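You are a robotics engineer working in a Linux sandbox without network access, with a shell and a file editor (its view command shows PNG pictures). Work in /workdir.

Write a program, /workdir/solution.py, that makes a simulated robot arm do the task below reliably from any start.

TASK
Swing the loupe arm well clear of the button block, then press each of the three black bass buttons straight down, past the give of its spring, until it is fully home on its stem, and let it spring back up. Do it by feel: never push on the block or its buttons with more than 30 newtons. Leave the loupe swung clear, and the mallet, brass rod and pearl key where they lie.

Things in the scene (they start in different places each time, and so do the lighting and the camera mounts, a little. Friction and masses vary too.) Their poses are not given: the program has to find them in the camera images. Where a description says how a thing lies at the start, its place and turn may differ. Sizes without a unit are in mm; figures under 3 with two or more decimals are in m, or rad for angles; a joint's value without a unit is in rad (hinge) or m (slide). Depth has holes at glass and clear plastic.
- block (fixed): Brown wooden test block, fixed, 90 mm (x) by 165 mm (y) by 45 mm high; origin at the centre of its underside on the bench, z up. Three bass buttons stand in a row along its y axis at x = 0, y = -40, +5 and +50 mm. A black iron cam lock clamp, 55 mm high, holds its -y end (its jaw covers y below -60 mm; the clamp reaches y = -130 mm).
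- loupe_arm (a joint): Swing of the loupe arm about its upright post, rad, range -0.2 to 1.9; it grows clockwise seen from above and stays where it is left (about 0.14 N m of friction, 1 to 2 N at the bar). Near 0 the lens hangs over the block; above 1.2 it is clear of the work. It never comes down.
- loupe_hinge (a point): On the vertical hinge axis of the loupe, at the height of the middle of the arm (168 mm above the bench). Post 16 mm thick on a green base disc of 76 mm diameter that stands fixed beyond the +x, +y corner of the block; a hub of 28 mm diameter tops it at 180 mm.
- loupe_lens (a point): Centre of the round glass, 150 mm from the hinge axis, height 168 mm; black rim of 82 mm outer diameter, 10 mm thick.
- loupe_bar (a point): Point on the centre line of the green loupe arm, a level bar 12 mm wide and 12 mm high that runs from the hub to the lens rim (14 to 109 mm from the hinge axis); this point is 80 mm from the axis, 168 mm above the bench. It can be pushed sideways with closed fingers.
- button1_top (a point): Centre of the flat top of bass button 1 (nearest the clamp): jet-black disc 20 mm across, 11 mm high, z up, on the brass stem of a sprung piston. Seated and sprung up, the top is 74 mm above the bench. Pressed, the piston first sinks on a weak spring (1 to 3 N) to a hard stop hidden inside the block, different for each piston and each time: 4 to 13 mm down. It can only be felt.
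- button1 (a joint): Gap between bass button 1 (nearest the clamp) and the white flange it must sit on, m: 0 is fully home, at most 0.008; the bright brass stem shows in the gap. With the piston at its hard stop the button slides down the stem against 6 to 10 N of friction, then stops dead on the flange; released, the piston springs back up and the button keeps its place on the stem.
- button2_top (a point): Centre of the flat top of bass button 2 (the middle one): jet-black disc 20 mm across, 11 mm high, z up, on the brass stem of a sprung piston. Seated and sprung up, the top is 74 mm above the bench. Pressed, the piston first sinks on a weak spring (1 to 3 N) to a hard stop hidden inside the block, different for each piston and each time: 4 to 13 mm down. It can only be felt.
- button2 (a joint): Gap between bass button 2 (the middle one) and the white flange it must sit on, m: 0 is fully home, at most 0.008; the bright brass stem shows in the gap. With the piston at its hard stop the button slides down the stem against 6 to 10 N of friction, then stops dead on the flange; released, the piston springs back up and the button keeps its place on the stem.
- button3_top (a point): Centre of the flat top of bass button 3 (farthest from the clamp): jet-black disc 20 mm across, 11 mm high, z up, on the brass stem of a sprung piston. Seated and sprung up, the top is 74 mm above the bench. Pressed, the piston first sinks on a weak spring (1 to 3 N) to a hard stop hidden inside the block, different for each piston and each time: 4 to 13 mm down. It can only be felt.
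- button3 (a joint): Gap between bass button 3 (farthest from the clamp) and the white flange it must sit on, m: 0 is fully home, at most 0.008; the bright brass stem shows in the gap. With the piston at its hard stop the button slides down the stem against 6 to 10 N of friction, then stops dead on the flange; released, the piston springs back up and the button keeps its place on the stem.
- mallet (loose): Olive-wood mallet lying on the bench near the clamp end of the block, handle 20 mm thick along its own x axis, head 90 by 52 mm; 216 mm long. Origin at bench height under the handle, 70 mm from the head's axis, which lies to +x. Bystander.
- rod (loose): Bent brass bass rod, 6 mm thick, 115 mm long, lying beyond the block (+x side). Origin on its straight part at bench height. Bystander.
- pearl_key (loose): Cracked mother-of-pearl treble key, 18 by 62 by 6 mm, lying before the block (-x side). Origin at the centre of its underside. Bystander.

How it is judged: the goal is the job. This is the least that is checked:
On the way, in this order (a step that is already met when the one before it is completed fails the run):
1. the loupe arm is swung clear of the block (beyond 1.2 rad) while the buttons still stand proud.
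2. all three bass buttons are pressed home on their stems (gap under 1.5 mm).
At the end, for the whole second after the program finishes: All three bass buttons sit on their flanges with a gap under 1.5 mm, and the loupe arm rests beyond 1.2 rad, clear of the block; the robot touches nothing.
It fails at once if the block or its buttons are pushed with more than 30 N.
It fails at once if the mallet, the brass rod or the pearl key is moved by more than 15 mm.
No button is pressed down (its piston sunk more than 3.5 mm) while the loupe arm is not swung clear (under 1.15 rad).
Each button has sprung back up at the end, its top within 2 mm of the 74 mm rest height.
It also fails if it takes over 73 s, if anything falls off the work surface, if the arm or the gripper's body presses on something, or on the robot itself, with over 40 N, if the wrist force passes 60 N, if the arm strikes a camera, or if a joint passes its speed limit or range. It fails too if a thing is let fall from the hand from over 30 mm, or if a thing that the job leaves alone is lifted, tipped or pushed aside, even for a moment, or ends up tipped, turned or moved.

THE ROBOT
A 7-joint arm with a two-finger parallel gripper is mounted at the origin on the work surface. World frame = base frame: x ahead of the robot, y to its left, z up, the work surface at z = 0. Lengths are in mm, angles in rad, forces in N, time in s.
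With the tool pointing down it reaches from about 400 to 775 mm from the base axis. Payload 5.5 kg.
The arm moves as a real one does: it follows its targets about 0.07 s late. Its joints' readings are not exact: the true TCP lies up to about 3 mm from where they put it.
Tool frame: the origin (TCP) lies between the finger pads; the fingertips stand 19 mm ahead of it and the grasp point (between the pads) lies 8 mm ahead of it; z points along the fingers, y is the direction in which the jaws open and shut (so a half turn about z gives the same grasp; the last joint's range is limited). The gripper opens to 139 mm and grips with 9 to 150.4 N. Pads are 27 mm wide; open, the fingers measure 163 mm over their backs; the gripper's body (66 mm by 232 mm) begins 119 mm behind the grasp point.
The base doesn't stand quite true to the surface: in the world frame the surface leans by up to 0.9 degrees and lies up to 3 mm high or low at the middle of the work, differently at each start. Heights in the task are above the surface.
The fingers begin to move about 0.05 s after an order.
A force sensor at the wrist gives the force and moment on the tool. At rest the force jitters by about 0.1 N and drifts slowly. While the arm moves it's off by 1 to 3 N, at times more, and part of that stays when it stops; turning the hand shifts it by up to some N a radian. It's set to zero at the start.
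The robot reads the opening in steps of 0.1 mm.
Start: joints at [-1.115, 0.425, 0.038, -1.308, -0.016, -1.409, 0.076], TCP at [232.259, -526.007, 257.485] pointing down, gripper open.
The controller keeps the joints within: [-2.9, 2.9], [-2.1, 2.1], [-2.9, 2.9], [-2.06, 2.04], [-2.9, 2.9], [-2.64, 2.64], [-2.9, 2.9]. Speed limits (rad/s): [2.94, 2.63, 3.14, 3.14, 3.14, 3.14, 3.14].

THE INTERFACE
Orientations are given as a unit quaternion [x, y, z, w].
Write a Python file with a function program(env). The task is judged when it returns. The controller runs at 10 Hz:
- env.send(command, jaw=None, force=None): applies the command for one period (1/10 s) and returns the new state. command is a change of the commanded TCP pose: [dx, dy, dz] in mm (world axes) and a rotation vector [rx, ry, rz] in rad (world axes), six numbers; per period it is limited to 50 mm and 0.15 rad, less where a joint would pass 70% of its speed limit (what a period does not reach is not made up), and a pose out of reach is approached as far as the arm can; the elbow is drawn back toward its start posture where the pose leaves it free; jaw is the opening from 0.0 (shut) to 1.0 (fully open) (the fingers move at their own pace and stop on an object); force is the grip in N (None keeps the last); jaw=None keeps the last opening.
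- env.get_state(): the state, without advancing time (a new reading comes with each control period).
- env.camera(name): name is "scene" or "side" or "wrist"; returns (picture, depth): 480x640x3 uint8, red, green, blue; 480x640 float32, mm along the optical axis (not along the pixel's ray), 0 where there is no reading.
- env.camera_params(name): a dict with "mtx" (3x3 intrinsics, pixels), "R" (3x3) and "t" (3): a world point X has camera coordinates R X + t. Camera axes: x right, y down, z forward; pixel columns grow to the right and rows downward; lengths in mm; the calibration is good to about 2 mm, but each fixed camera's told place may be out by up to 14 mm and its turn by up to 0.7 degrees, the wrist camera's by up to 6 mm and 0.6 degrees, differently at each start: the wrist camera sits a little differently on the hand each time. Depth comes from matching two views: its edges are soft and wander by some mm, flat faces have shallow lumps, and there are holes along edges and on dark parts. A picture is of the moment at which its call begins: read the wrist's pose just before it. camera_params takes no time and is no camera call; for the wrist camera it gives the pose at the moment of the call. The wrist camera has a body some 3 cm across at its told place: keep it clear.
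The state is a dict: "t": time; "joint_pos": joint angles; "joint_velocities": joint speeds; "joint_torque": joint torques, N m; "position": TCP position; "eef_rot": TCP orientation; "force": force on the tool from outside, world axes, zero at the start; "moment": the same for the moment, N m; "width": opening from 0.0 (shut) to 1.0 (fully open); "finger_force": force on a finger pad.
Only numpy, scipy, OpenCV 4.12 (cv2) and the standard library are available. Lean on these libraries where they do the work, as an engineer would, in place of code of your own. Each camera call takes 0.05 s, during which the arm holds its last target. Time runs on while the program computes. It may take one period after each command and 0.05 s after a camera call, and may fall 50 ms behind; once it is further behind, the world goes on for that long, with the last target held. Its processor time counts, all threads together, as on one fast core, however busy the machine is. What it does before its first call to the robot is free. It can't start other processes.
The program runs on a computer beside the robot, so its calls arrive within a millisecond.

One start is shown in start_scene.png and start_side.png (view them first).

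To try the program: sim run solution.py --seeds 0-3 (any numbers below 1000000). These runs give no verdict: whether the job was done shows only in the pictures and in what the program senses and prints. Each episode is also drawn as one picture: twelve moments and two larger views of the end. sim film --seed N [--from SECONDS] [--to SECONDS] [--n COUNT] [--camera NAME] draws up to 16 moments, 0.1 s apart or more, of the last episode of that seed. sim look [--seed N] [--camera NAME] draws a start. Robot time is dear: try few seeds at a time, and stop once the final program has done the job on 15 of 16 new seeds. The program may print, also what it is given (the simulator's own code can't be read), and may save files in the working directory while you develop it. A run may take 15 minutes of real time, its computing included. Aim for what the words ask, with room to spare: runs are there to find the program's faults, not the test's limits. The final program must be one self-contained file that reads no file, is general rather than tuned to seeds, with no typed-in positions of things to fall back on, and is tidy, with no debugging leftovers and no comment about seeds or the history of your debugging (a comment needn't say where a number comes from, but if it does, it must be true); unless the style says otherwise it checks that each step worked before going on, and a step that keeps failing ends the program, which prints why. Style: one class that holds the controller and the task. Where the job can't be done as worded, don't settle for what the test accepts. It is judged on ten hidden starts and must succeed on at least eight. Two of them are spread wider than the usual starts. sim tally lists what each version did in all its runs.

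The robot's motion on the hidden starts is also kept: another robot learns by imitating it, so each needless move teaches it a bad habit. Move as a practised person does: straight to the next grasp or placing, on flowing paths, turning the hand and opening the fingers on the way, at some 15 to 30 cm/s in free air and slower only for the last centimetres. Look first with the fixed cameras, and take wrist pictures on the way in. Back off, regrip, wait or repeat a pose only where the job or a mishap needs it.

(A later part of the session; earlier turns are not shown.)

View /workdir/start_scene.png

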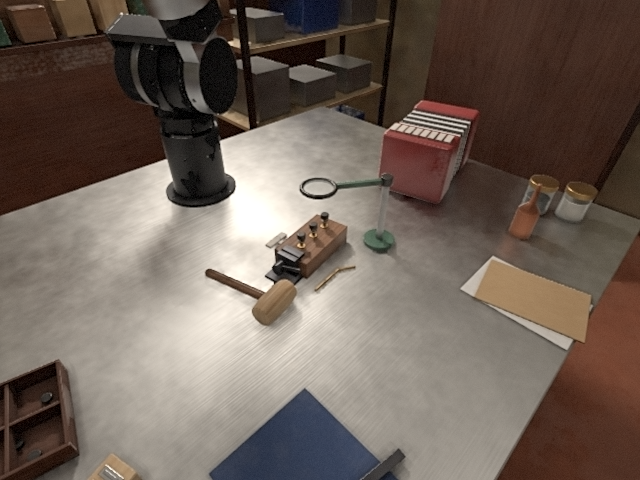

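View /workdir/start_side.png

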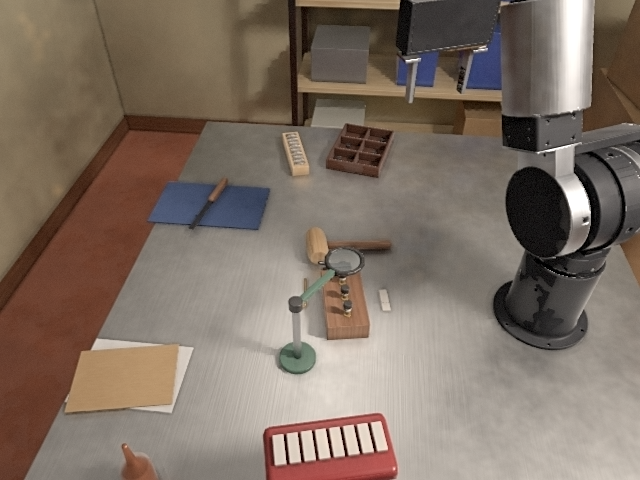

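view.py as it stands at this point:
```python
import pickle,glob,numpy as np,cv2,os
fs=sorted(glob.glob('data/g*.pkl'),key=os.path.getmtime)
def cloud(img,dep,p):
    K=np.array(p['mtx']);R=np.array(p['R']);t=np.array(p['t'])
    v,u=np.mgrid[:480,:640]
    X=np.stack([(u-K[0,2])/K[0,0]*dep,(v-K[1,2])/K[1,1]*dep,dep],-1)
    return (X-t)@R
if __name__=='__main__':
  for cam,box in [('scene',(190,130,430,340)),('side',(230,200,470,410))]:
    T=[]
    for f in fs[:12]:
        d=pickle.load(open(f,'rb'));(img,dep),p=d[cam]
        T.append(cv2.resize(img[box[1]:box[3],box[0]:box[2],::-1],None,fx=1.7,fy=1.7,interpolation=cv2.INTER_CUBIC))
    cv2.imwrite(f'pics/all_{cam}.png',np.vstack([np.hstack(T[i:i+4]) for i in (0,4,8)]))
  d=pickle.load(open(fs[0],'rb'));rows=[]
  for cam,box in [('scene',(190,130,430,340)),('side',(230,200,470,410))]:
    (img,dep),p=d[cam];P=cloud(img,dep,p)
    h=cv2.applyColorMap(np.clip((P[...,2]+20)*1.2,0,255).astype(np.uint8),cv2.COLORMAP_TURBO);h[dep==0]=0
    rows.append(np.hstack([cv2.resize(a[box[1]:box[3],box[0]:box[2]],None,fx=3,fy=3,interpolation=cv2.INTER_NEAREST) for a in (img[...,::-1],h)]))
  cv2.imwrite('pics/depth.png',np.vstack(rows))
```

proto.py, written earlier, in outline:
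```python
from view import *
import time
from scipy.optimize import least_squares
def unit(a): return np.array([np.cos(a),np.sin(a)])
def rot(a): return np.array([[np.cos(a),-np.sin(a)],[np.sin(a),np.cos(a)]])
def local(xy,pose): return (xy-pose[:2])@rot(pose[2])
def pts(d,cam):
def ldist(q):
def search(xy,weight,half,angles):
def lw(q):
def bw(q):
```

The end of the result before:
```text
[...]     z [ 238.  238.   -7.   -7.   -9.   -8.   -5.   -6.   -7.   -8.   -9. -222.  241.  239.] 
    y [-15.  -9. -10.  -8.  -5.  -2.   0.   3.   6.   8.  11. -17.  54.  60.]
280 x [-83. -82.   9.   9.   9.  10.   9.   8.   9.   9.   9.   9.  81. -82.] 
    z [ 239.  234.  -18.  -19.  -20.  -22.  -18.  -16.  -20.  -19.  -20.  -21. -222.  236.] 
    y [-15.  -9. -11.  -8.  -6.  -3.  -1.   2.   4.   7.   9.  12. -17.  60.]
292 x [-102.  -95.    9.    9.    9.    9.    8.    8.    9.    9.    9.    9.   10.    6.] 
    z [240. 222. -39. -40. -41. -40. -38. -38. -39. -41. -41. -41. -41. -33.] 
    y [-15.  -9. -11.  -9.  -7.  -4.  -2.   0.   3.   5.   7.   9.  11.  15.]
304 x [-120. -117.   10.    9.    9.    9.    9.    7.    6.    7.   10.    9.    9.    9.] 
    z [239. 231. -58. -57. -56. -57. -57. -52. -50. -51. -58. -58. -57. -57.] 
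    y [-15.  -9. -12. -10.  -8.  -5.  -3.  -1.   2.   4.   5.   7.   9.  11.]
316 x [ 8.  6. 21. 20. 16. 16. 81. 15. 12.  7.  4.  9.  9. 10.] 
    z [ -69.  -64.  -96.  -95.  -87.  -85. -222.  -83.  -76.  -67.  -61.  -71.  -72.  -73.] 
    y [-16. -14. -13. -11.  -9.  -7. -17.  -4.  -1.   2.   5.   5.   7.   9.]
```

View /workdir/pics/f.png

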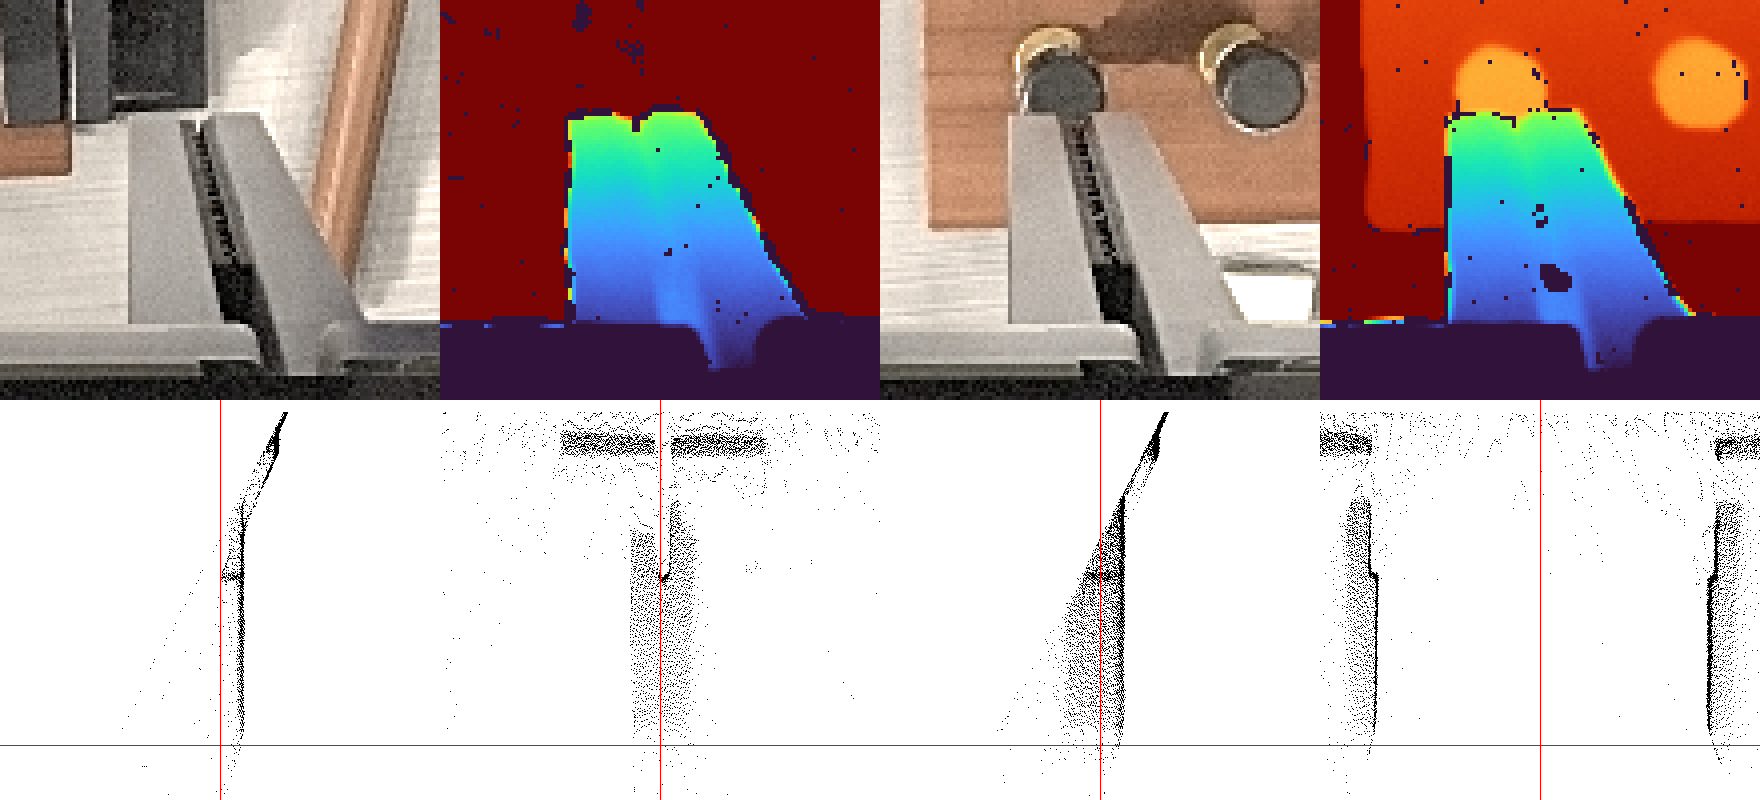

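```bash
cd /workdir; cat > an3.py <<'E'
from view import *
from scipy.spatial.transform import Rotation as Ro
np.set_printoptions(precision=2,suppress=True,linewidth=200)
A=[]
for f in fs:
    d=pickle.load(open(f,'rb'));im,pr=d['wrist'];s=d['state']
    dep=im[1];k=np.ones((3,3),np.uint8)
    ok=(dep>0)&(cv2.dilate(dep,k)-cv2.erode(np.where(dep>0,dep,1e4).astype(np.float32),k)<12)
    P=((cloud(*im,pr)-s['position'])@Ro.from_quat(s['eef_rot']).as_matrix())[ok]
    P=P[(abs(P[:,0])<30)&(abs(P[:,1])<100)&(P[:,2]>-40)&(P[:,2]<35)]
    r=[]
    for sg in (1,-1):
        F=P[P[:,1]*sg>0];G=F[F[:,2]<5];x=np.percentile(G[:,0],75)
        pad=G[G[:,0]<x-4];face=F[abs(F[:,0]-x)<1.5]
        r+=[x,np.median(pad[:,1]),np.percentile(face[:,2],99)]
    r=np.array(r);m=(r[:3]+r[3:])/2;A.append(m);print(f,r,m)
print(np.mean(A,0),np.std(A,0),np.median(A,0))
E
python3 an3.py
cat > an4.py <<'E'
from proto import *
np.set_printoptions(precision=2,suppress=True,linewidth=200)
L=pickle.load(open('data/e-327470.pkl','rb'))
b=np.array([549,-23.4,-.07])
for tag,im,pr,s,s0 in L['pics'][1:]:
    Q=pts({'w':(im,pr)},'w');q=local(Q[:,:2],b)
    P=cloud(*im,pr);P=P[im[1]>0];pq=local(P[:,:2],b)
    top=(abs(q[:,0])<38)&(abs(q[:,0])>18)&(q[:,1]>-50)&(q[:,1]<75)&(abs(Q[:,2]-45)<8)
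    tw=(abs(pq[:,0])<38)&(abs(pq[:,0])>18)&(pq[:,1]>-50)&(pq[:,1]<75)&(abs(P[:,2]-45)<15)
    o=[]
    for y in BY:
        m=(np.hypot(q[:,0],q[:,1]-y)<15)&(Q[:,2]>68)&(Q[:,2]<90)
        if m.sum()<20:o.append(None);continue
        h=np.percentile(Q[m,2],70);m&=Q[:,2]>h-3
        o.append((m.sum(),q[m].mean(0),np.median(Q[m,2]).round(1)))
    print(tag,np.median(Q[top,2]).round(1),np.median(P[tw,2]).round(1),*o)
E
python3 an4.py
```

```text
data/g-323373.pkl [ 12.05  68.79  10.    12.78 -69.77   6.97] [12.42 -0.49  8.48]
data/g-319632.pkl [  7.17  70.05  13.21   8.51 -68.41  15.12] [ 7.84  0.82 14.16]
data/g-327470.pkl [  8.61  70.63   9.96   8.97 -68.44  10.33] [ 8.79  1.1  10.15]
data/g-347088.pkl [  9.85  64.9   12.91   9.69 -74.02   9.57] [ 9.77 -4.56 11.24]
data/g-342816.pkl [ 16.07  70.42  16.77  17.35 -68.19  12.63] [16.71  1.12 14.7 ]
data/g-342913.pkl [ 11.36  70.85   8.75  11.44 -68.03   8.18] [11.4   1.41  8.46]
data/g-341494.pkl [ 11.95  67.67  10.5   11.39 -70.94   9.28] [11.67 -1.64  9.89]
data/g-318148.pkl [ 14.09  68.97  14.55  13.9  -69.37  15.87] [13.99 -0.2  15.21]
data/g-300006.pkl [  9.86  67.27   9.14  11.09 -71.5   10.42] [10.48 -2.12  9.78]
data/g-372245.pkl [  8.89  64.98  16.9    9.2  -73.87  14.54] [ 9.05 -4.44 15.72]
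data/g-351405.pkl [ 12.12  71.85  12.17  12.64 -67.15   9.96] [12.38  2.35 11.06]
data/g-298660.pkl [  7.28  71.15  13.12   7.78 -67.4   13.17] [ 7.53  1.87 13.14]
data/g-310893.pkl [ 11.79  72.35  11.08  12.87 -66.15  10.35] [12.33  3.1  10.72]
data/g-319214.pkl [ 13.38  68.21   7.92  14.24 -70.36   6.85] [13.81 -1.07  7.38]
[11.3  -0.2  11.44] [2.49 2.27 2.61] [11.54  0.31 10.89]
in 45.1 48.6 (np.int64(177), array([ -1.4 , -40.31]), np.float64(79.6)) None None
swing 45.3 47.1 (np.int64(232), array([ -1.27, -40.49]), np.float64(79.9)) (np.int64(268), array([-0.24,  5.31]), np.float64(78.9)) (np.int64(246), array([-1.44, 49.33]), np.float64(81.2))
stop 45.4 46.8 (np.int64(253), array([ -0.71, -39.92]), np.float64(79.9)) (np.int64(251), array([-0.57,  4.76]), np.float64(79.1)) (np.int64(255), array([-1.39, 49.33]), np.float64(81.5))
hop 45.0 47.7 (np.int64(344), array([ -0.57, -40.25]), np.float64(79.6)) (np.int64(317), array([-0.75,  4.84]), np.float64(78.8)) (np.int64(238), array([ 0.54, 49.5 ]), np.float64(81.2))
hop 45.0 48.4 (np.int64(364), array([ -0.67, -40.32]), np.float64(79.6)) (np.int64(148), array([4.01, 4.51]), np.float64(78.9)) (np.int64(361), array([-1.18, 48.85]), np.float64(73.9))
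hop 45.2 48.9 (np.int64(143), array([  4.62, -40.85]), np.float64(79.5)) (np.int64(342), array([-0.7 ,  3.85]), np.float64(74.0)) (np.int64(354), array([-1.28, 48.28]), np.float64(74.1))
out 45.1 48.8 (np.int64(214), array([  1.31, -40.86]), np.float64(74.0)) (np.int64(289), array([-0.91,  3.9 ]), np.float64(74.1)) (np.int64(291), array([-1.76, 48.77]), np.float64(74.2))
```

```bash
cd /workdir; cat > an5.py <<'E'
from proto import *
from scipy.spatial.transform import Rotation as Ro
np.set_printoptions(precision=2,suppress=True,linewidth=200)
L=pickle.load(open('data/e-327470.pkl','rb'))
Qs=np.array([s['joint_pos'] for _,_,s in L['tr']]);Ps=np.array([s['position'] for _,_,s in L['tr']])
print(Qs[[0,20,45,100,-20]],Ps[[0,20,45,100,-20]])
r=np.hypot(Ps[:,0],Ps[:,1]);a=Qs[:,1];b=Qs[:,1]-Qs[:,3]
A=np.c_[np.sin(a),np.sin(b),np.cos(a),np.cos(b)];c=np.linalg.lstsq(np.c_[A[:,:2],np.ones(len(a))],r,rcond=None);print(c[:2])
c2=np.linalg.lstsq(np.c_[A[:,2:],np.ones(len(a))],Ps[:,2],rcond=None);print(c2[:2])
for s,f in enumerate(fs):
  d=pickle.load(open(f,'rb'));o=[]
  for cam in ('scene','side'):
    Q=pts(d,cam);Lp=Q[(Q[:,2]>158)&(Q[:,2]<186),:2]
    sc,p=search(Lp,lw,125,np.arange(0,2*np.pi,np.pi/30));p[:2]-=95*unit(p[2])
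    M=Lp[ldist(local(Lp,p))<15]
    p=least_squares(lambda p:ldist(local(M,p)),p,loss='soft_l1',f_scale=4,x_scale=[1,1,.01]).x
    B=Q[(abs(Q[:,2]-47)<11)&(np.hypot(*(Q[:,:2]-p[:2]).T)<300),:2]
    sb,b=search(B,bw,130,p[2]-np.radians(225)+np.arange(-.6,.61,.05))
    zero=np.arctan2(*(b[:2]-p[:2])[::-1])
    O=Q[(Q[:,2]>150)&(Q[:,2]<195)];O=O[ldist(local(O[:,:2],p))>25]
    o.append([np.sort(ldist(local(O[:,:2],[*p[:2],zero-a])))[3]-6 for a in (1.3,1.4,1.5,1.6,1.7)])
    O=O[np.hypot(O[:,0]-450,O[:,1]-430)<120]
  print(f,np.array(o).round(0).tolist(),np.percentile(O[:,2],[10,50,95]))
E
python3 an5.py
```

```text
[[-1.11  0.42  0.04 -1.31 -0.02 -1.41  0.08]
 [-0.44  0.33  0.27 -1.48 -0.09 -1.34  0.03]
 [ 0.14  0.52  0.2  -1.38 -0.1  -1.25  0.43]
 [ 0.12  0.5  -0.01 -1.61  0.01 -1.03  0.19]
 [-0.03  0.53 -0.04 -1.62  0.02 -0.98  0.01]] [[ 232.64 -525.52  257.62]
 [ 526.3  -171.96  244.05]
 [ 600.47  128.45  169.14]
 [ 553.53   26.36  108.35]
 [ 549.68  -64.71   85.82]]
(array([ 481.1 ,  564.26, -163.58]), array([5486.8]))
(array([ 490.26,  366.61, -132.54]), array([188.11]))
data/g-323373.pkl [[190.0, 180.0, 170.0, 161.0, 153.0], [186.0, 174.0, 163.0, 154.0, 147.0]] [168.27 172.82 176.99]
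data/g-319632.pkl [[357.0, 356.0, 357.0, 358.0, 362.0], [348.0, 347.0, 347.0, 349.0, 352.0]] [168.51 173.45 177.41]
data/g-327470.pkl [[203.0, 192.0, 184.0, 177.0, 171.0], [195.0, 185.0, 176.0, 167.0, 162.0]] [168.68 173.5  177.55]
data/g-347088.pkl [[49.0, 38.0, 27.0, 16.0, 6.0], [45.0, 33.0, 21.0, 11.0, 2.0]] [168.   173.05 177.35]
data/g-342816.pkl [[180.0, 167.0, 156.0, 146.0, 138.0], [154.0, 143.0, 134.0, 126.0, 118.0]] [168.75 173.91 178.04]
data/g-342913.pkl [[207.0, 197.0, 188.0, 181.0, 174.0], [199.0, 189.0, 181.0, 175.0, 169.0]] [167.82 172.46 176.93]
data/g-341494.pkl [[137.0, 127.0, 119.0, 113.0, 109.0], [126.0, 117.0, 111.0, 107.0, 107.0]] [168.95 173.52 177.79]
data/g-318148.pkl [[270.0, 264.0, 259.0, 256.0, 255.0], [264.0, 258.0, 253.0, 250.0, 248.0]] [168.95 173.71 177.82]
data/g-300006.pkl [[130.0, 117.0, 104.0, 94.0, 83.0], [114.0, 101.0, 89.0, 78.0, 68.0]] [168.16 173.12 177.58]
data/g-372245.pkl [[220.0, 216.0, 214.0, 213.0, 215.0], [220.0, 216.0, 213.0, 211.0, 212.0]] [168.22 172.96 177.7 ]
data/g-351405.pkl [[247.0, 233.0, 220.0, 207.0, 196.0], [240.0, 227.0, 214.0, 201.0, 190.0]] [168.11 172.8  177.05]
data/g-298660.pkl [[271.0, 263.0, 258.0, 252.0, 248.0], [265.0, 259.0, 254.0, 251.0, 246.0]] [168.98 173.89 178.4 ]
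data/g-310893.pkl [[94.0, 83.0, 72.0, 63.0, 55.0], [80.0, 68.0, 59.0, 51.0, 46.0]] [168.42 173.02 177.31]
data/g-319214.pkl [[182.0, 172.0, 162.0, 154.0, 147.0], [168.0, 159.0, 151.0, 144.0, 138.0]] [168.6  173.76 177.86]
```

```bash
cd /workdir; cat > solution.py <<'E'
"""Swing the loupe clear of the button block, then press the three bass buttons home by feel.

Lengths are in mm, angles in rad, forces in N. A flat pose is (x, y, turn about z). Clouds
hold (x, y, height above the bench). The shut fingers are the only tool, so all paths are
paths of the fingertips.
"""
import cv2
import numpy as np
from scipy.ndimage import gaussian_filter1d
from scipy.optimize import least_squares
from scipy.spatial.transform import Rotation

# Robot
PERIOD = 0.1
TIP = np.array([0.0, 0.0, 19.0])            # fingertips in the tool frame
FINGER_MARK = np.array([11.5, 0.0, 11.5])   # what a truly mounted wrist camera sees of them
HAND_LENGTH = 440.0                         # wrist centre to fingertips
INNER_REACH, OUTER_REACH = 415.0, 760.0     # comfortable distances of the wrist from the base axis
ACCELERATION = 600.0
TRAVEL_SPEED, NEAR_SPEED, TOUCH_SPEED = 270.0, 150.0, 60.0
BUMP_FORCE = 20.0

# Loupe: its frame lies on the hinge, with x along the bar
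LENS_DISTANCE, RIM_RADIUS = 150.0, 36.0
LOUPE_HEIGHTS = (158.0, 186.0)
OVER_LOUPE, PUSH_HEIGHT, PUSH_RADIUS = 208.0, 152.0, 75.0
FINGER_LAG = 0.28                           # angle by which the pushing fingers trail the bar
SWING_GOAL, SWING_LEAST, SWING_CLEAR = 1.55, 1.38, 1.3

# Block and buttons
BLOCK_HALF_SIZE = np.array([45.0, 82.5])
BLOCK_HEIGHT = 45.0
BUTTONS = np.array([[0.0, -40.0], [0.0, 5.0], [0.0, 50.0]])
BUTTON_HEIGHTS = (68.0, 90.0)
SEATED_HEIGHT, SEATED_GAP, DEEPEST_STOP = 74.0, 1.0, 13.0
OVER_BUTTONS, STANDOFF = 100.0, 5.0
SPRING_STEP = 0.9                           # per period, while only the spring resists
SPRING_FORCE, HOME_FORCE, CEILING_FORCE = 3.2, 15.0, 19.0
STIFFNESS = 55.0                            # N/mm, a high estimate for the arm on a dead stop

ATTEMPTS = 3


class BassButtonJob:
    """The controller and the task. A step that goes wrong raises RuntimeError."""

    def __init__(self, env):
        self.env = env
        self.state = env.get_state()
        self.hand = Rotation.from_quat(self.state["eef_rot"])       # as commanded
        self.tip = self.state["position"] + self.hand.apply(TIP)    # as commanded
        self.speed = 0.0
        self.lift_forces = [self.state["force"][2]]
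        self.mount_error = np.zeros(3)      # of the wrist camera, tool frame
        self.bench = np.zeros(3)            # z = bench . (x, y, 1)
        self.loupe = self.block = None      # flat poses
        self.swing_goal = SWING_GOAL
        self.tops = None                    # (x, y, height) of each button's top

    # ------------------------------------------------------------------ the task

    def run(self):
        self.attempt("find the loupe and the block", self.survey)
        self.attempt("swing the loupe clear", self.swing_loupe, lambda: self.rise(OVER_LOUPE))
        self.attempt("find the buttons", self.locate_buttons, self.look_over_block)
        self.attempt("seat the buttons", self.seat_buttons, self.look_again)
        print("Done: the loupe is swung clear and all three buttons are home.")

    @staticmethod
    def attempt(name, step, recover=None):
        for count in range(ATTEMPTS):
            try:
                if count and recover:
                    recover()
                return step()
            except RuntimeError as error:
                print(f"Trying to {name}: {error}")
        raise RuntimeError(f"could not {name} in {ATTEMPTS} attempts")

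    def survey(self):
        """Find the work roughly with the fixed cameras and see how far the loupe may swing."""
        self.calibrate_wrist_camera()
        sightings = []
        for camera in ("scene", "side"):
            cloud = self.look(camera)
            try:
                score, loupe = self.find_loupe(cloud)
                block = self.find_block(cloud, loupe)
            except RuntimeError as error:
                print(f"The {camera} camera is no help: {error}")
                continue
            sightings.append((score, loupe, block, self.free_swing(cloud, loupe, block)))
        if not sightings:
            raise RuntimeError("neither fixed camera shows them")
        best = max(sightings, key=lambda sighting: sighting[0])
        agreed = [s for s in sightings
                  if np.linalg.norm(s[1][:2] - best[1][:2]) < 60
                  and abs(self.wrap(s[2][2] - best[2][2])) < 0.3]
        _, loupes, blocks, swings = zip(*agreed)
        self.loupe, self.block = self.mean_pose(loupes), self.mean_pose(blocks)
        self.swing_goal = min(swings)

    def swing_loupe(self):
        """Dip the fingers in behind the bar and sweep it round its hinge."""
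        self.glide([(self.by_loupe(66, 58, OVER_LOUPE), TRAVEL_SPEED)], leave_before=140.0)
        self.track_loupe(self.look("wrist"), self.loupe[2])

        turn = self.swing_goal - self.swing_angle(self.loupe, self.block)
        path = [(self.by_loupe(66, 58, OVER_LOUPE), TRAVEL_SPEED),
                (self.by_loupe(66, 42, PUSH_HEIGHT), NEAR_SPEED)]
        meeting = FINGER_LAG + 0.12
        for angle in np.linspace(meeting, FINGER_LAG - max(turn, 0.0), 20):
            x, y = PUSH_RADIUS * self.heading(angle)
            path.append((self.by_loupe(x, y, PUSH_HEIGHT),
                         TOUCH_SPEED if meeting > angle > FINGER_LAG - 0.1 else NEAR_SPEED))
        self.glide(path)

        self.view = self.look("wrist")
        self.track_loupe(self.view, self.loupe[2] - turn)
        swing = self.swing_angle(self.loupe, self.block)
        print(f"The loupe stands at {swing:.2f} rad.")
        if swing < SWING_CLEAR:
            raise RuntimeError("it is not yet clear")

    def seat_buttons(self):
        """Press each proud button, from the loupe's end on, then check them all by sight."""
        for index in reversed(range(len(BUTTONS))):
            if self.tops[index, 2] - SEATED_HEIGHT > SEATED_GAP:
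                self.press(index)
        self.rise(PUSH_HEIGHT)
        heights = self.measure_tops(self.look("wrist"), self.tops[:, :2])[:, 2]
        print("The button tops stand at", np.round(heights, 1), "mm.")
        if np.any(heights - SEATED_HEIGHT > SEATED_GAP):
            raise RuntimeError("a button still stands proud")
        if np.any(heights < SEATED_HEIGHT - 2.0):
            raise RuntimeError("a button has not sprung back up")

    def press(self, index):
        """Push one button through its spring and down its stem until it stops dead."""
        *xy, top = self.tops[index]
        path = [(self.above(xy, OVER_BUTTONS), TRAVEL_SPEED),
                (self.above(xy, top + STANDOFF), TOUCH_SPEED)]
        if self.height() < OVER_BUTTONS:
            path.insert(0, (self.above(self.tip[:2], OVER_BUTTONS), NEAR_SPEED))
        self.glide(path, rounding=5.0)

        # The last of the free air above the button gives the force sensor's zero.
        for _ in range(4):
            self.sink(SPRING_STEP)
        zero = np.median(self.lift_forces[-4:])

        # Past the spring, no step is long enough to carry the force beyond the ceiling.
        # A small gap leaves no slide to warn of the dead stop, so then every step is short.
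        slide_warns = top - SEATED_HEIGHT > 2.5
        while (force := self.lift_forces[-1] - zero) < HOME_FORCE:
            if self.height() < SEATED_HEIGHT - DEEPEST_STOP - 4.0:
                raise RuntimeError(f"felt no stop under button {index + 1}")
            on_spring = force < SPRING_FORCE and self.height() > top - DEEPEST_STOP - 2.0
            self.sink(SPRING_STEP if on_spring and slide_warns
                      else (CEILING_FORCE - max(force, 6.0)) / STIFFNESS)
        print(f"Button {index + 1} stopped dead {top - self.height():.1f} mm down, at {force:.0f} N.")

    def look_over_block(self):
        """Take a fresh wrist picture from where the fingers hide none of the buttons."""
        self.rise(OVER_BUTTONS + 20.0)
        self.glide([(self.above(self.to_world([-25.0, 0.0], self.block), PUSH_HEIGHT), NEAR_SPEED)])
        self.view = self.look("wrist")
        self.block = self.find_block(self.view, self.loupe)

    def look_again(self):
        self.look_over_block()
        self.locate_buttons()

    # ------------------------------------------------------------------ motion

    def command(self, tip, hand):
        """Move the commanded fingertips for one period, fingers shut."""
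        shift = (tip - hand.apply(TIP)) - (self.tip - self.hand.apply(TIP))
        turn = (hand * self.hand.inv()).as_rotvec()
        self.state = self.env.send(np.r_[shift, turn], jaw=0.0, force=40.0)
        self.speed = np.linalg.norm(tip - self.tip) / PERIOD
        self.tip, self.hand = tip, hand
        self.lift_forces.append(self.state["force"][2])

    def sink(self, step):
        self.command(self.tip - [0.0, 0.0, step], self.hand)

    def rise(self, height):
        self.speed = 0.0
        if self.height() < height - 2.0:
            self.glide([(self.above(self.tip[:2], height), NEAR_SPEED)])

    def glide(self, path, rounding=12.0, leave_before=0.0):
        """Follow (point, speed limit) pairs in one rounded move, turning the hand on the way.

        With leave_before, return at full speed that far from the end, for the next move to go on.
        """
        points, distances, times = self.plan(path, rounding)
        start, force = self.hand, self.state["force"]
        turn = (self.hand_at(points[-1]) * start.inv()).as_rotvec()
        length = distances[-1] - leave_before
        if length <= 0.0:
            return
        for time in np.linspace(0.0, times[-1], int(np.ceil(times[-1] / PERIOD)) + 1)[1:]:
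            covered = np.interp(time, times, distances)
            tip = np.array([np.interp(time, times, axis) for axis in points.T])
            self.command(tip, Rotation.from_rotvec(turn * min(covered / length, 1.0)) * start)
            change = self.state["force"] - force
            if np.linalg.norm(change[:2]) > BUMP_FORCE or change[2] > BUMP_FORCE:
                raise RuntimeError("the hand met something in its way")
            if leave_before and covered >= length:
                return
        self.speed = 0.0

    def plan(self, path, rounding):
        """Round a path's corners and time it; return its points, distances along it and times."""
        corners = np.vstack([self.tip] + [point for point, _ in path])
        marks = np.r_[0.0, np.cumsum(np.linalg.norm(np.diff(corners, axis=0), axis=1))]
        along, spacing = np.linspace(0.0, marks[-1], int(marks[-1]) + 3, retstep=True)
        points = np.column_stack([np.interp(along, marks, axis) for axis in corners.T])
        margin = int(4 * rounding / spacing) + 1
        points = np.pad(points, ((margin, margin), (0, 0)), "reflect", reflect_type="odd")
        points = gaussian_filter1d(points, rounding / spacing, axis=0)[margin:-margin]
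        steps = np.linalg.norm(np.diff(points, axis=0), axis=1)
        distances = np.r_[0.0, np.cumsum(steps)]

        bend = np.gradient(np.gradient(points, distances, axis=0), distances, axis=0)
        limits = np.array([speed for _, speed in path])[np.searchsorted(marks[1:-1], along)]
        squares = np.minimum(limits ** 2, ACCELERATION / (np.linalg.norm(bend, axis=1) + 1e-9))
        squares[0], squares[-1] = self.speed ** 2, 0.0
        gain = 2 * ACCELERATION * distances
        squares = np.minimum.accumulate(squares - gain) + gain
        squares = np.minimum.accumulate((squares + gain)[::-1])[::-1] - gain
        speeds = np.sqrt(np.maximum(squares, 0.0))
        return points, distances, np.r_[0.0, np.cumsum(2 * steps / (speeds[1:] + speeds[:-1]))]

    def hand_at(self, point):
        """Pointing down and square to the block, leaning only if the wrist needs it to reach."""
        radius = np.linalg.norm(point[:2])
        lean = np.arcsin((np.clip(radius, INNER_REACH, OUTER_REACH) - radius) / HAND_LENGTH)
        axis = np.array([-point[1], point[0], 0.0]) / radius
        return Rotation.from_rotvec(lean * axis) * Rotation.from_euler("xz", [np.pi, self.block[2]])

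    def above(self, xy, height):
        return np.array([*xy, height + self.bench @ [*xy, 1.0]])

    def by_loupe(self, x, y, height):
        return self.above(self.to_world([x, y], self.loupe), height)

    def height(self):
        return self.tip[2] - self.above(self.tip[:2], 0.0)[2]

    # ------------------------------------------------------------------ sight

    def scan(self, camera):
        """One depth picture as world points, without its holes and soft edges."""
        params = self.env.camera_params(camera)
        _, depth = self.env.camera(camera)
        window = np.ones((3, 3), np.uint8)
        nearest = cv2.erode(np.where(depth > 0, depth, np.float32(1e5)), window)
        spread = cv2.dilate(depth, window) - nearest
        rows, columns = np.nonzero((depth > 0) & (spread < (12 if camera == "wrist" else 25)))
        pixels = np.column_stack([columns, rows, np.ones(len(rows))]) * depth[rows, columns, None]
        rotation = np.asarray(params["R"])
        return pixels @ (np.linalg.inv(params["mtx"]).T @ rotation) - params["t"] @ rotation

    def scan_from_hand(self):
        """A wrist picture in the tool frame, with the tool's place and axes at that moment."""
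        state = self.env.get_state()
        axes = Rotation.from_quat(state["eef_rot"]).as_matrix()
        return (self.scan("wrist") - state["position"]) @ axes, state["position"], axes

    def calibrate_wrist_camera(self):
        """Measure the wrist camera's mounting error from where it sees the open fingers."""
        points, _, _ = self.scan_from_hand()
        points = points[np.all(np.abs(points - [0, 0, -3]) < [30, 100, 37], axis=1)]
        marks = []
        for finger in (points[points[:, 1] > 0], points[points[:, 1] < 0]):
            if len(finger) < 100:
                raise RuntimeError("the wrist camera does not show the fingers")
            shank = finger[finger[:, 2] < 5]
            front = np.percentile(shank[:, 0], 75)
            pad = np.median(shank[shank[:, 0] < front - 4, 1])
            end = np.percentile(finger[np.abs(finger[:, 0] - front) < 1.5, 2], 99)
            marks.append([front, pad, end])
        self.mount_error = np.mean(marks, axis=0) - FINGER_MARK

    def look(self, camera):
        """The cloud of what stands on the bench within reach. The wrist camera also sets the bench."""
        if camera == "wrist":
            points, position, axes = self.scan_from_hand()
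            points -= self.mount_error
            on_hand = (points[:, 2] < -40) | (
                (np.abs(points[:, 0]) < 20) & (np.abs(points[:, 1]) < 20) & (points[:, 2] < 35))
            points = points[~on_hand] @ axes.T + position
        else:
            points = self.scan(camera)
        points = points[(points[:, 0] > 100) & (np.hypot(points[:, 0], points[:, 1]) < 950)]

        low = points[np.abs(points[:, 2]) < 35][::20]
        if len(low) < 100:
            raise RuntimeError(f"the {camera} camera does not show the bench")
        terms = np.column_stack([low[:, :2], np.ones(len(low))])
        flat = np.ones(len(low), bool)
        for tolerance in (12, 6, 4, 3, 2):
            plane = np.linalg.lstsq(terms[flat], low[flat, 2], rcond=None)[0]
            flat = np.abs(terms @ plane - low[:, 2]) < tolerance
        if camera == "wrist":
            self.bench = plane
        points[:, 2] -= points[:, :2] @ plane[:2] + plane[2]
        return points[points[:, 2] > 20]

    @staticmethod
    def layer(cloud, heights):
        return cloud[(cloud[:, 2] > heights[0]) & (cloud[:, 2] < heights[1]), :2]

    @staticmethod
    def off_loupe(points):
        """Distance of points in the loupe's frame from the middle of its rim, bar or hub."""
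        x, y = points[..., 0], points[..., 1]
        rim = np.abs(np.hypot(x - LENS_DISTANCE, y) - RIM_RADIUS)
        bar = np.hypot(x - np.clip(x, 0.0, LENS_DISTANCE - RIM_RADIUS), y)
        hub = np.maximum(np.hypot(x, y) - 9.0, 0.0)
        return np.minimum(np.minimum(rim, bar), hub)

    @staticmethod
    def off_buttons(points):
        """Distance of points in the block's frame from the nearest button's axis."""
        return np.linalg.norm(points[:, None] - BUTTONS, axis=2).min(axis=1)

    def match(self, points, template, turns, cell=5.0, reach=26):
        """Slide and turn a template over points seen from above; return the best score and pose."""
        if len(points) < 50:
            raise RuntimeError("there is nothing at the right height")
        corner = points.min(axis=0)
        cells = ((points - corner) / cell).astype(int)
        plan = np.zeros(cells.max(axis=0) + 1, np.float32)
        plan[cells[:, 0], cells[:, 1]] = 1.0
        grid = np.stack(np.mgrid[-reach:reach + 1, -reach:reach + 1], axis=-1) * cell
        found = []
        for turn in turns:
            kernel = template(self.to_local(grid, [0.0, 0.0, turn])).astype(np.float32)
            scores = cv2.filter2D(plan, -1, kernel, borderType=cv2.BORDER_CONSTANT)
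            _, score, _, (column, row) = cv2.minMaxLoc(scores)
            found.append((score, np.r_[corner + cell * np.array([row + 0.5, column + 0.5]), turn]))
        return max(found, key=lambda item: item[0])

    def fit(self, points, distance, pose, gates, least):
        """Refine a flat pose so that the points near a shape come to lie on it."""
        for gate in gates:
            near = points[distance(self.to_local(points, pose)) < gate]
            if len(near) < least:
                raise RuntimeError("too little of it shows where it should be")
            near = near[::1 + len(near) // 500]
            pose = least_squares(lambda p: distance(self.to_local(near, p)), pose, loss="soft_l1",
                                 f_scale=gate / 4, x_scale=[1.0, 1.0, 0.01], ftol=1e-4).x
        return pose

    def find_loupe(self, cloud):
        middle = [LENS_DISTANCE * 2 / 3, 0.0]

        def template(grid):
            off = self.off_loupe(grid + middle)
            return 1.0 * (off < 7) - 1.0 * ((off > 12) & (off < 30))

        points = self.layer(cloud, LOUPE_HEIGHTS)
        score, pose = self.match(points, template, np.linspace(-np.pi, np.pi, 60, endpoint=False))
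        if score < 55:
            raise RuntimeError("nothing has the loupe's shape")
        pose[:2] = self.to_world(np.negative(middle), pose)
        return score, self.fit(points, self.off_loupe, pose, gates=(15,), least=50)

    def find_block(self, cloud, loupe):
        def template(grid):
            off = (np.abs(grid) - BLOCK_HALF_SIZE).max(axis=-1)
            return 1.0 * (off < 0) - 1.0 * ((off >= 0) & (off < 25))

        cloud = cloud[np.linalg.norm(cloud[:, :2] - loupe[:2], axis=1) < 320]
        points = self.layer(cloud, (BLOCK_HEIGHT - 9, BLOCK_HEIGHT + 13))
        score, pose = self.match(points, template, np.linspace(0.0, np.pi, 45, endpoint=False))
        if score < 200:
            raise RuntimeError("nothing has the block's shape")
        if self.to_local(loupe[:2], pose).sum() < 0:    # the hinge stands beyond the +x, +y corner
            pose[2] -= np.pi
        return self.fit(self.layer(cloud, BUTTON_HEIGHTS), self.off_buttons, pose,
                        gates=(30, 20), least=15)

    def track_loupe(self, cloud, turn):
        """Refine the loupe's pose from a wrist picture; the block shifts with the hinge."""
        loupe = self.fit(self.layer(cloud, LOUPE_HEIGHTS), self.off_loupe,
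                         np.r_[self.loupe[:2], turn], gates=(40, 12), least=300)
        self.block[:2] += loupe[:2] - self.loupe[:2]
        self.loupe = loupe

    def swing_angle(self, loupe, block):
        """Clockwise angle of the bar from the line that joins its hinge to the block's centre."""
        x, y = self.to_local(block[:2], loupe)
        return np.arctan2(y, x)

    def free_swing(self, cloud, loupe, block):
        """The largest useful swing that keeps the loupe off whatever else stands at its height."""
        points = self.layer(cloud, LOUPE_HEIGHTS)
        others = points[self.off_loupe(self.to_local(points, loupe)) > 25]
        zero = loupe[2] + self.swing_angle(loupe, block)
        for swing in np.arange(SWING_LEAST, SWING_GOAL, 0.02):
            pose = [*loupe[:2], zero - swing]
            if np.sum(self.off_loupe(self.to_local(others, pose)) < 22) > 5:
                return swing
        return SWING_GOAL

    def locate_buttons(self):
        """Find each button's top in the latest wrist picture."""
        block = self.fit(self.layer(self.view, BUTTON_HEIGHTS), self.off_buttons, self.block,
                         gates=(25, 15), least=100)
        expected = self.to_world(BUTTONS, block)
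        tops = self.measure_tops(self.view, expected)
        if np.linalg.norm(tops[:, :2] - expected, axis=1).max() > 3.0:
            raise RuntimeError("they are not spaced as they should be")
        self.block, self.tops = block, tops
        print("The button tops stand at", np.round(tops[:, 2], 1), "mm.")

    def measure_tops(self, cloud, places):
        """Centre and height of the button top near each place; heights go by the block's face."""
        x, y = np.abs(self.to_local(cloud[:, :2], self.block) - BUTTONS[1]).T
        face = cloud[(x > 18) & (x < 38) & (y < 55) & (np.abs(cloud[:, 2] - BLOCK_HEIGHT) < 6), 2]
        if len(face) < 100:
            raise RuntimeError("the block's face is hidden")
        tops = []
        for number, place in enumerate(places, 1):
            near = cloud[(np.linalg.norm(cloud[:, :2] - place, axis=1) < 15)
                         & (cloud[:, 2] > BUTTON_HEIGHTS[0]) & (cloud[:, 2] < BUTTON_HEIGHTS[1])]
            if len(near) < 30:
                raise RuntimeError(f"button {number} is hidden")
            top = near[near[:, 2] > np.percentile(near[:, 2], 70) - 2.5]
            tops.append([*top[:, :2].mean(axis=0), np.median(top[:, 2])])
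        return np.array(tops) + [0.0, 0.0, BLOCK_HEIGHT - np.median(face)]

    # ------------------------------------------------------------------ flat geometry

    @staticmethod
    def heading(angle):
        return np.array([np.cos(angle), np.sin(angle)])

    @staticmethod
    def wrap(angle):
        return (angle + np.pi) % (2 * np.pi) - np.pi

    def axes(self, pose):
        return np.array([self.heading(pose[2]), self.heading(pose[2] + np.pi / 2)])

    def to_local(self, points, pose):
        return (np.asarray(points) - pose[:2]) @ self.axes(pose).T

    def to_world(self, points, pose):
        return np.asarray(points) @ self.axes(pose) + pose[:2]

    def mean_pose(self, poses):
        poses = np.array(poses)
        x, y = self.heading(poses[:, 2]).mean(axis=1)
        return np.r_[poses[:, :2].mean(axis=0), np.arctan2(y, x)]


def program(env):
    try:
        BassButtonJob(env).run()
    except RuntimeError as error:
        print(f"Stopped: {error}.")
E
cat > off.py <<'E'
import pickle,glob,time,numpy as np,solution as S
np.set_printoptions(precision=2,suppress=True,linewidth=200)
class E:
    def __init__(s,d):s.d=d
    def get_state(s):return s.d['state']
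    def camera(s,c):return s.d[c][0]
    def camera_params(s,c):return s.d[c][1]
for f in sorted(glob.glob('data/g*.pkl')):
    j=S.BassButtonJob(E(pickle.load(open(f,'rb'))));t=time.process_time();j.survey();t=time.process_time()-t
    o=[]
    for c in('scene','side'):
        q=j.look(c);sc,l=j.find_loupe(q);b=j.find_block(q,l);o.append([sc,*j.to_local(l[:2],b),j.swing_angle(l,b)])
    print(f[6:13],j.loupe,j.block,'%.2f'%j.swing_goal,j.mount_error,np.array(o).ravel(),'%.2f'%t)
E
python3 off.py
cat > fk.py <<'E'
import pickle,numpy as np
from scipy.spatial.transform import Rotation as Ro
L=pickle.load(open('data/e-327470.pkl','rb'))
Q=np.array([s['joint_pos'] for _,_,s in L['tr']]);P=np.array([s['position'] for _,_,s in L['tr']])
R1=Ro.from_euler('ZY',Q[:,:2]);R2=R1*Ro.from_euler('ZY',Q[:,2:4]*[1,-1]);Z=Ro.from_quat([s['eef_rot'] for _,_,s in L['tr']])
z=[0,0,1];A=np.stack([R1.apply(z),R2.apply(z),Z.apply(z)*0+np.array(z),R1.apply([1,0,0]),R2.apply([1,0,0])],-1).reshape(-1,5)
c,res,*_=np.linalg.lstsq(A,P.ravel(),rcond=None);print(c,np.sqrt(res/len(A)))
E
python3 fk.py
```

```text
-298660 [604.77 -18.39  -2.97] [ 470.65 -103.96   -0.34] 1.55 [-3.97  1.87  1.64] [131.   101.79 120.98   0.42 118.    94.95 128.89   0.37] 0.93
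-300006 [607.79 186.9   -2.36] [522.49  69.13   0.23] 1.55 [-1.02 -2.12 -1.72] [118.   110.51 118.21   0.3  137.   109.76  71.74   0.  ] 0.96
-310893 [644.71 220.4   -2.35] [542.38  97.06  -0.04] 1.55 [ 0.83  3.1  -0.78] [118.    99.58 126.34   0.12 132.    94.47 128.72   0.06] 0.91
-318148 [657.05  -7.16  -2.88] [515.48 -78.55  -0.36] 1.55 [ 2.49 -0.2   3.71] [139.   108.04 114.6    0.23 120.   107.66 117.82   0.18] 0.90
-319214 [579.64 101.44  -2.6 ] [468.07  -4.2   -0.1 ] 1.55 [ 2.31 -1.07 -4.12] [127.   101.6  115.21   0.25 129.    98.64 117.93   0.19] 0.87
-319632 [ 591.71 -122.88   -3.11] [ 432.14 -139.14   -0.73] 1.55 [-3.66  0.82  2.66] [146.   106.5  118.22   0.09 107.   108.93 119.52   0.05] 0.92
-323373 [644.18 108.99  -2.27] [539.06  -0.98  -0.05] 1.55 [ 0.92 -0.49 -3.02] [140.   100.89 116.03  -0.04 106.    98.86 113.48  -0.08] 0.90
-327470 [668.46  89.85  -2.21] [550.91 -24.73  -0.07] 1.55 [-2.71  1.1  -1.35] [144.   107.73 124.81  -0.14 125.   110.03 120.86  -0.19] 0.92
-341494 [672.61 164.36  -2.37] [552.12  60.46  -0.15] 1.55 [ 0.17 -1.64 -1.61] [128.   105.25 120.78  -0.04 113.   101.73 120.93  -0.07] 0.96
-342816 [557.04 109.75  -2.45] [460.22  -7.96   0.06] 1.55 [5.21 1.12 3.2 ] [105.   104.18 113.51   0.22 124.   104.26 108.87   0.18] 0.87
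-342913 [549.36  61.32  -2.53] [430.73 -50.71  -0.06] 1.55 [-0.1   1.41 -3.04] [128.   111.26 118.79   0.17 124.   111.66 119.54   0.13] 0.89
-347088 [459.45 316.59  -1.99] [440.35 143.33   0.54] 1.55 [-1.73 -4.56 -0.26] [ 98.   105.71 162.01   0.4  142.   105.4  115.33   0.2 ] 0.89
-351405 [612.45 103.51  -1.83] [559.63 -51.68   0.41] 1.55 [ 0.88  2.35 -0.44] [142.   111.26 123.    -0.05 115.   108.14 120.63  -0.09] 0.93
-372245 [665.99  49.05  -2.64] [522.2   -8.68  -0.42] 1.55 [-2.45 -4.44  4.22] [137.   106.73 111.5   -0.09 113.   107.69 112.25  -0.15] 0.93
[480.18317192 359.28645085 -35.80513764  57.43816521  73.52066792] [21.54391602]
```

```bash
cd /workdir; python3 - <<'E'
s=open('solution.py').read()
old=s[s.index('    def match('):s.index('    def fit(')]
new='''    def match(self, points, template, turns, bare=np.empty((0, 2)), cell=5.0, reach=26):
        """Slide and turn a template over points seen from above; return the best score and pose.

        Bare points are places where the thing is known not to be.
        """
        if len(points) < 50:
            raise RuntimeError("there is nothing at the right height")
        corner = np.vstack([points, bare]).min(axis=0)
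        filled, empty = (((xy - corner) / cell).astype(int) for xy in (points, bare))
        plan = np.zeros(np.vstack([filled, empty]).max(axis=0) + 1, np.float32)
        plan[tuple(empty.T)] = -1.0
        plan[tuple(filled.T)] = 1.0
        grid = np.mgrid[-reach:reach + 1, -reach:reach + 1].transpose(1, 2, 0) * cell
        found = []
        for turn in turns:
            kernel = template(self.to_local(grid, [0.0, 0.0, turn])).astype(np.float32)
            scores = cv2.filter2D(plan, -1, kernel, borderType=cv2.BORDER_CONSTANT)
            _, score, _, (column, row) = cv2.minMaxLoc(scores)
            found.append((score, np.r_[corner + cell * np.array([row + 0.5, column + 0.5]), turn]))
        return max(found, key=lambda item: item[0])

'''
s=s.replace(old,new)
s=s.replace("        return points[points[:, 2] > 20]\n","        return points\n")
s=s.replace('''        score, pose = self.match(points, template, np.linspace(0.0, np.pi, 45, endpoint=False))
''','''        score, pose = self.match(points, template, np.linspace(0.0, np.pi, 36, endpoint=False),
                                 bare=self.layer(cloud, (-10.0, 10.0)))
''')
s=s.replace("np.linspace(-np.pi, np.pi, 60, endpoint=False)","np.linspace(-np.pi, np.pi, 48, endpoint=False)")
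open('solution.py','w').write(s)
E
cat >> off.py <<'E'
import cProfile,pstats
om=S.BassButtonJob.match
def m(s,*a,**k):
    r=om(s,*a,**k);print(int(r[0]),end=' ');return r
S.BassButtonJob.match=m
for f in sorted(glob.glob('data/g*.pkl')):S.BassButtonJob(E(pickle.load(open(f,'rb')))).survey();print(end='| ')
cProfile.run('j.survey()','/tmp/p');pstats.Stats('/tmp/p').sort_stats('tottime').print_stats(8)
E
OPENBLAS_NUM_THREADS=1 python3 off.py
cat > fk.py <<'E'
import pickle,numpy as np,itertools
from scipy.spatial.transform import Rotation as Ro
L=pickle.load(open('data/e-327470.pkl','rb'))
Q=np.array([s['joint_pos'] for _,_,s in L['tr']]);P=np.array([s['position'] for _,_,s in L['tr']])
for sg in (1,-1):
  R0=Ro.from_euler('Z',Q[:,:1]);R1=Ro.from_euler('ZY',Q[:,:2]);R2=R1*Ro.from_euler('ZY',Q[:,2:4]*[sg,-1])
  z=[0,0,1];A=np.stack([R1.apply(z),R2.apply(z),R0.apply(z),R0.apply([0,1,0]),R2.apply([0,1,0])],-1).reshape(-1,5)
  c,res,*_=np.linalg.lstsq(A,P.ravel(),rcond=None);print(c,np.sqrt(res/len(A)))
E
python3 fk.py
```

```text
-298660 [604.82 -18.39  -2.97] [ 463.76 -125.42   -0.35] 1.55 [-3.97  1.87  1.64] [136.    98.56 168.25   0.57 113.    95.05 128.89   0.37] 0.26
-300006 [607.81 186.9   -2.36] [527.62  47.25   0.23] 1.55 [-1.02 -2.12 -1.72] [112.   110.53 118.25   0.3  143.   109.77 116.67   0.24] 0.24
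-310893 [644.67 220.46  -2.35] [542.44  97.04  -0.04] 1.55 [ 0.83  3.1  -0.78] [113.    99.38 126.54   0.12 124.    94.94 128.33   0.06] 0.24
-318148 [657.04  -7.13  -2.88] [515.48 -78.55  -0.36] 1.55 [ 2.49 -0.2   3.71] [144.   107.98 114.71   0.23 119.   107.72 117.74   0.18] 0.26
-319214 [579.67 101.38  -2.6 ] [468.07  -4.19  -0.1 ] 1.55 [ 2.31 -1.07 -4.12] [127.   101.58 115.22   0.25 119.    98.72 117.79   0.19] 0.24
-319632 [ 591.71 -122.88   -3.11] [ 432.13 -139.13   -0.73] 1.55 [-3.66  0.82  2.66] [146.   106.55 118.21   0.09 107.   108.93 119.52   0.05] 0.25
-323373 [644.02 109.07  -2.27] [539.06  -0.97  -0.05] 1.55 [ 0.92 -0.49 -3.02] [128.   100.8  115.96  -0.04 110.    98.81 113.53  -0.08] 0.25
-327470 [668.51  89.86  -2.21] [550.91 -24.73  -0.07] 1.55 [-2.71  1.1  -1.35] [143.   107.79 124.87  -0.14 117.   110.03 120.86  -0.19] 0.25
-341494 [672.91 164.21  -2.38] [552.12  60.46  -0.15] 1.55 [ 0.17 -1.64 -1.61] [121.   105.74 120.75  -0.04 114.   101.82 120.83  -0.07] 0.24
-342816 [557.09 109.7   -2.46] [460.27  -8.     0.07] 1.55 [5.21 1.12 3.2 ] [108.   104.04 113.64   0.22 128.   104.52 108.59   0.18] 0.23
-342913 [549.11  61.35  -2.53] [429.26 -72.96  -0.07] 1.55 [-0.1   1.41 -3.04] [123.   108.53 165.02   0.32 120.   111.64 119.59   0.13] 0.24
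-347088 [459.45 316.59  -1.99] [428.85 162.81   0.54] 1.55 [-1.73 -4.56 -0.26] [ 93.   104.24 117.88   0.24 142.   105.35 115.37   0.2 ] 0.22
-351405 [612.41 103.53  -1.83] [559.64 -51.68   0.41] 1.55 [ 0.88  2.35 -0.44] [147.   111.15 123.14  -0.05 115.   108.17 120.6   -0.09] 0.25
-372245 [666.04  49.08  -2.64] [513.12 -29.41  -0.41] 1.55 [-2.45 -4.44  4.22] [137.   110.31 154.09   0.07 113.   107.75 112.17  -0.15] 0.25
136 682 113 709 | 112 707 143 724 | 113 697 124 836 | 144 709 119 767 | 127 716 119 866 | 146 729 107 717 | 128 740 110 841 | 143 748 117 846 | 121 727 114 839 | 108 680 128 832 | 123 716 120 885 | 93 758 142 652 | 147 769 115 774 | 137 717 113 768 | 137 717 113 768 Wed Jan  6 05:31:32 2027    /tmp/p

         27569 function calls (27534 primitive calls) in 0.256 seconds

   Ordered by: internal time
   List reduced from 277 to 8 due to restriction <8>

   ncalls  tottime  percall  cumtime  percall filename:lineno(function)
      168    0.144    0.001    0.144    0.001 {filter2D}
      836    0.020    0.000    0.020    0.000 {method 'reduce' of 'numpy.ufunc' objects}
        3    0.016    0.005    0.023    0.008 /workdir/solution.py:255(scan)
        2    0.011    0.006    0.028    0.014 /workdir/solution.py:288(look)
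      154    0.009    0.000    0.010    0.000 /workdir/solution.py:317(off_loupe)
        1    0.004    0.004    0.019    0.019 /workdir/solution.py:273(calibrate_wrist_camera)
        2    0.004    0.002    0.107    0.053 /workdir/solution.py:377(find_block)
        3    0.003    0.001    0.003    0.001 {method 'nonzero' of 'numpy.ndarray' objects}


[ 447.76825095  393.3165477   -82.92204926   93.37624228 -130.35075484] [1.31487151]
[ 811.34752686  190.48654481 -494.83160396 -113.65759371   87.37136551] [37.88316185]
```

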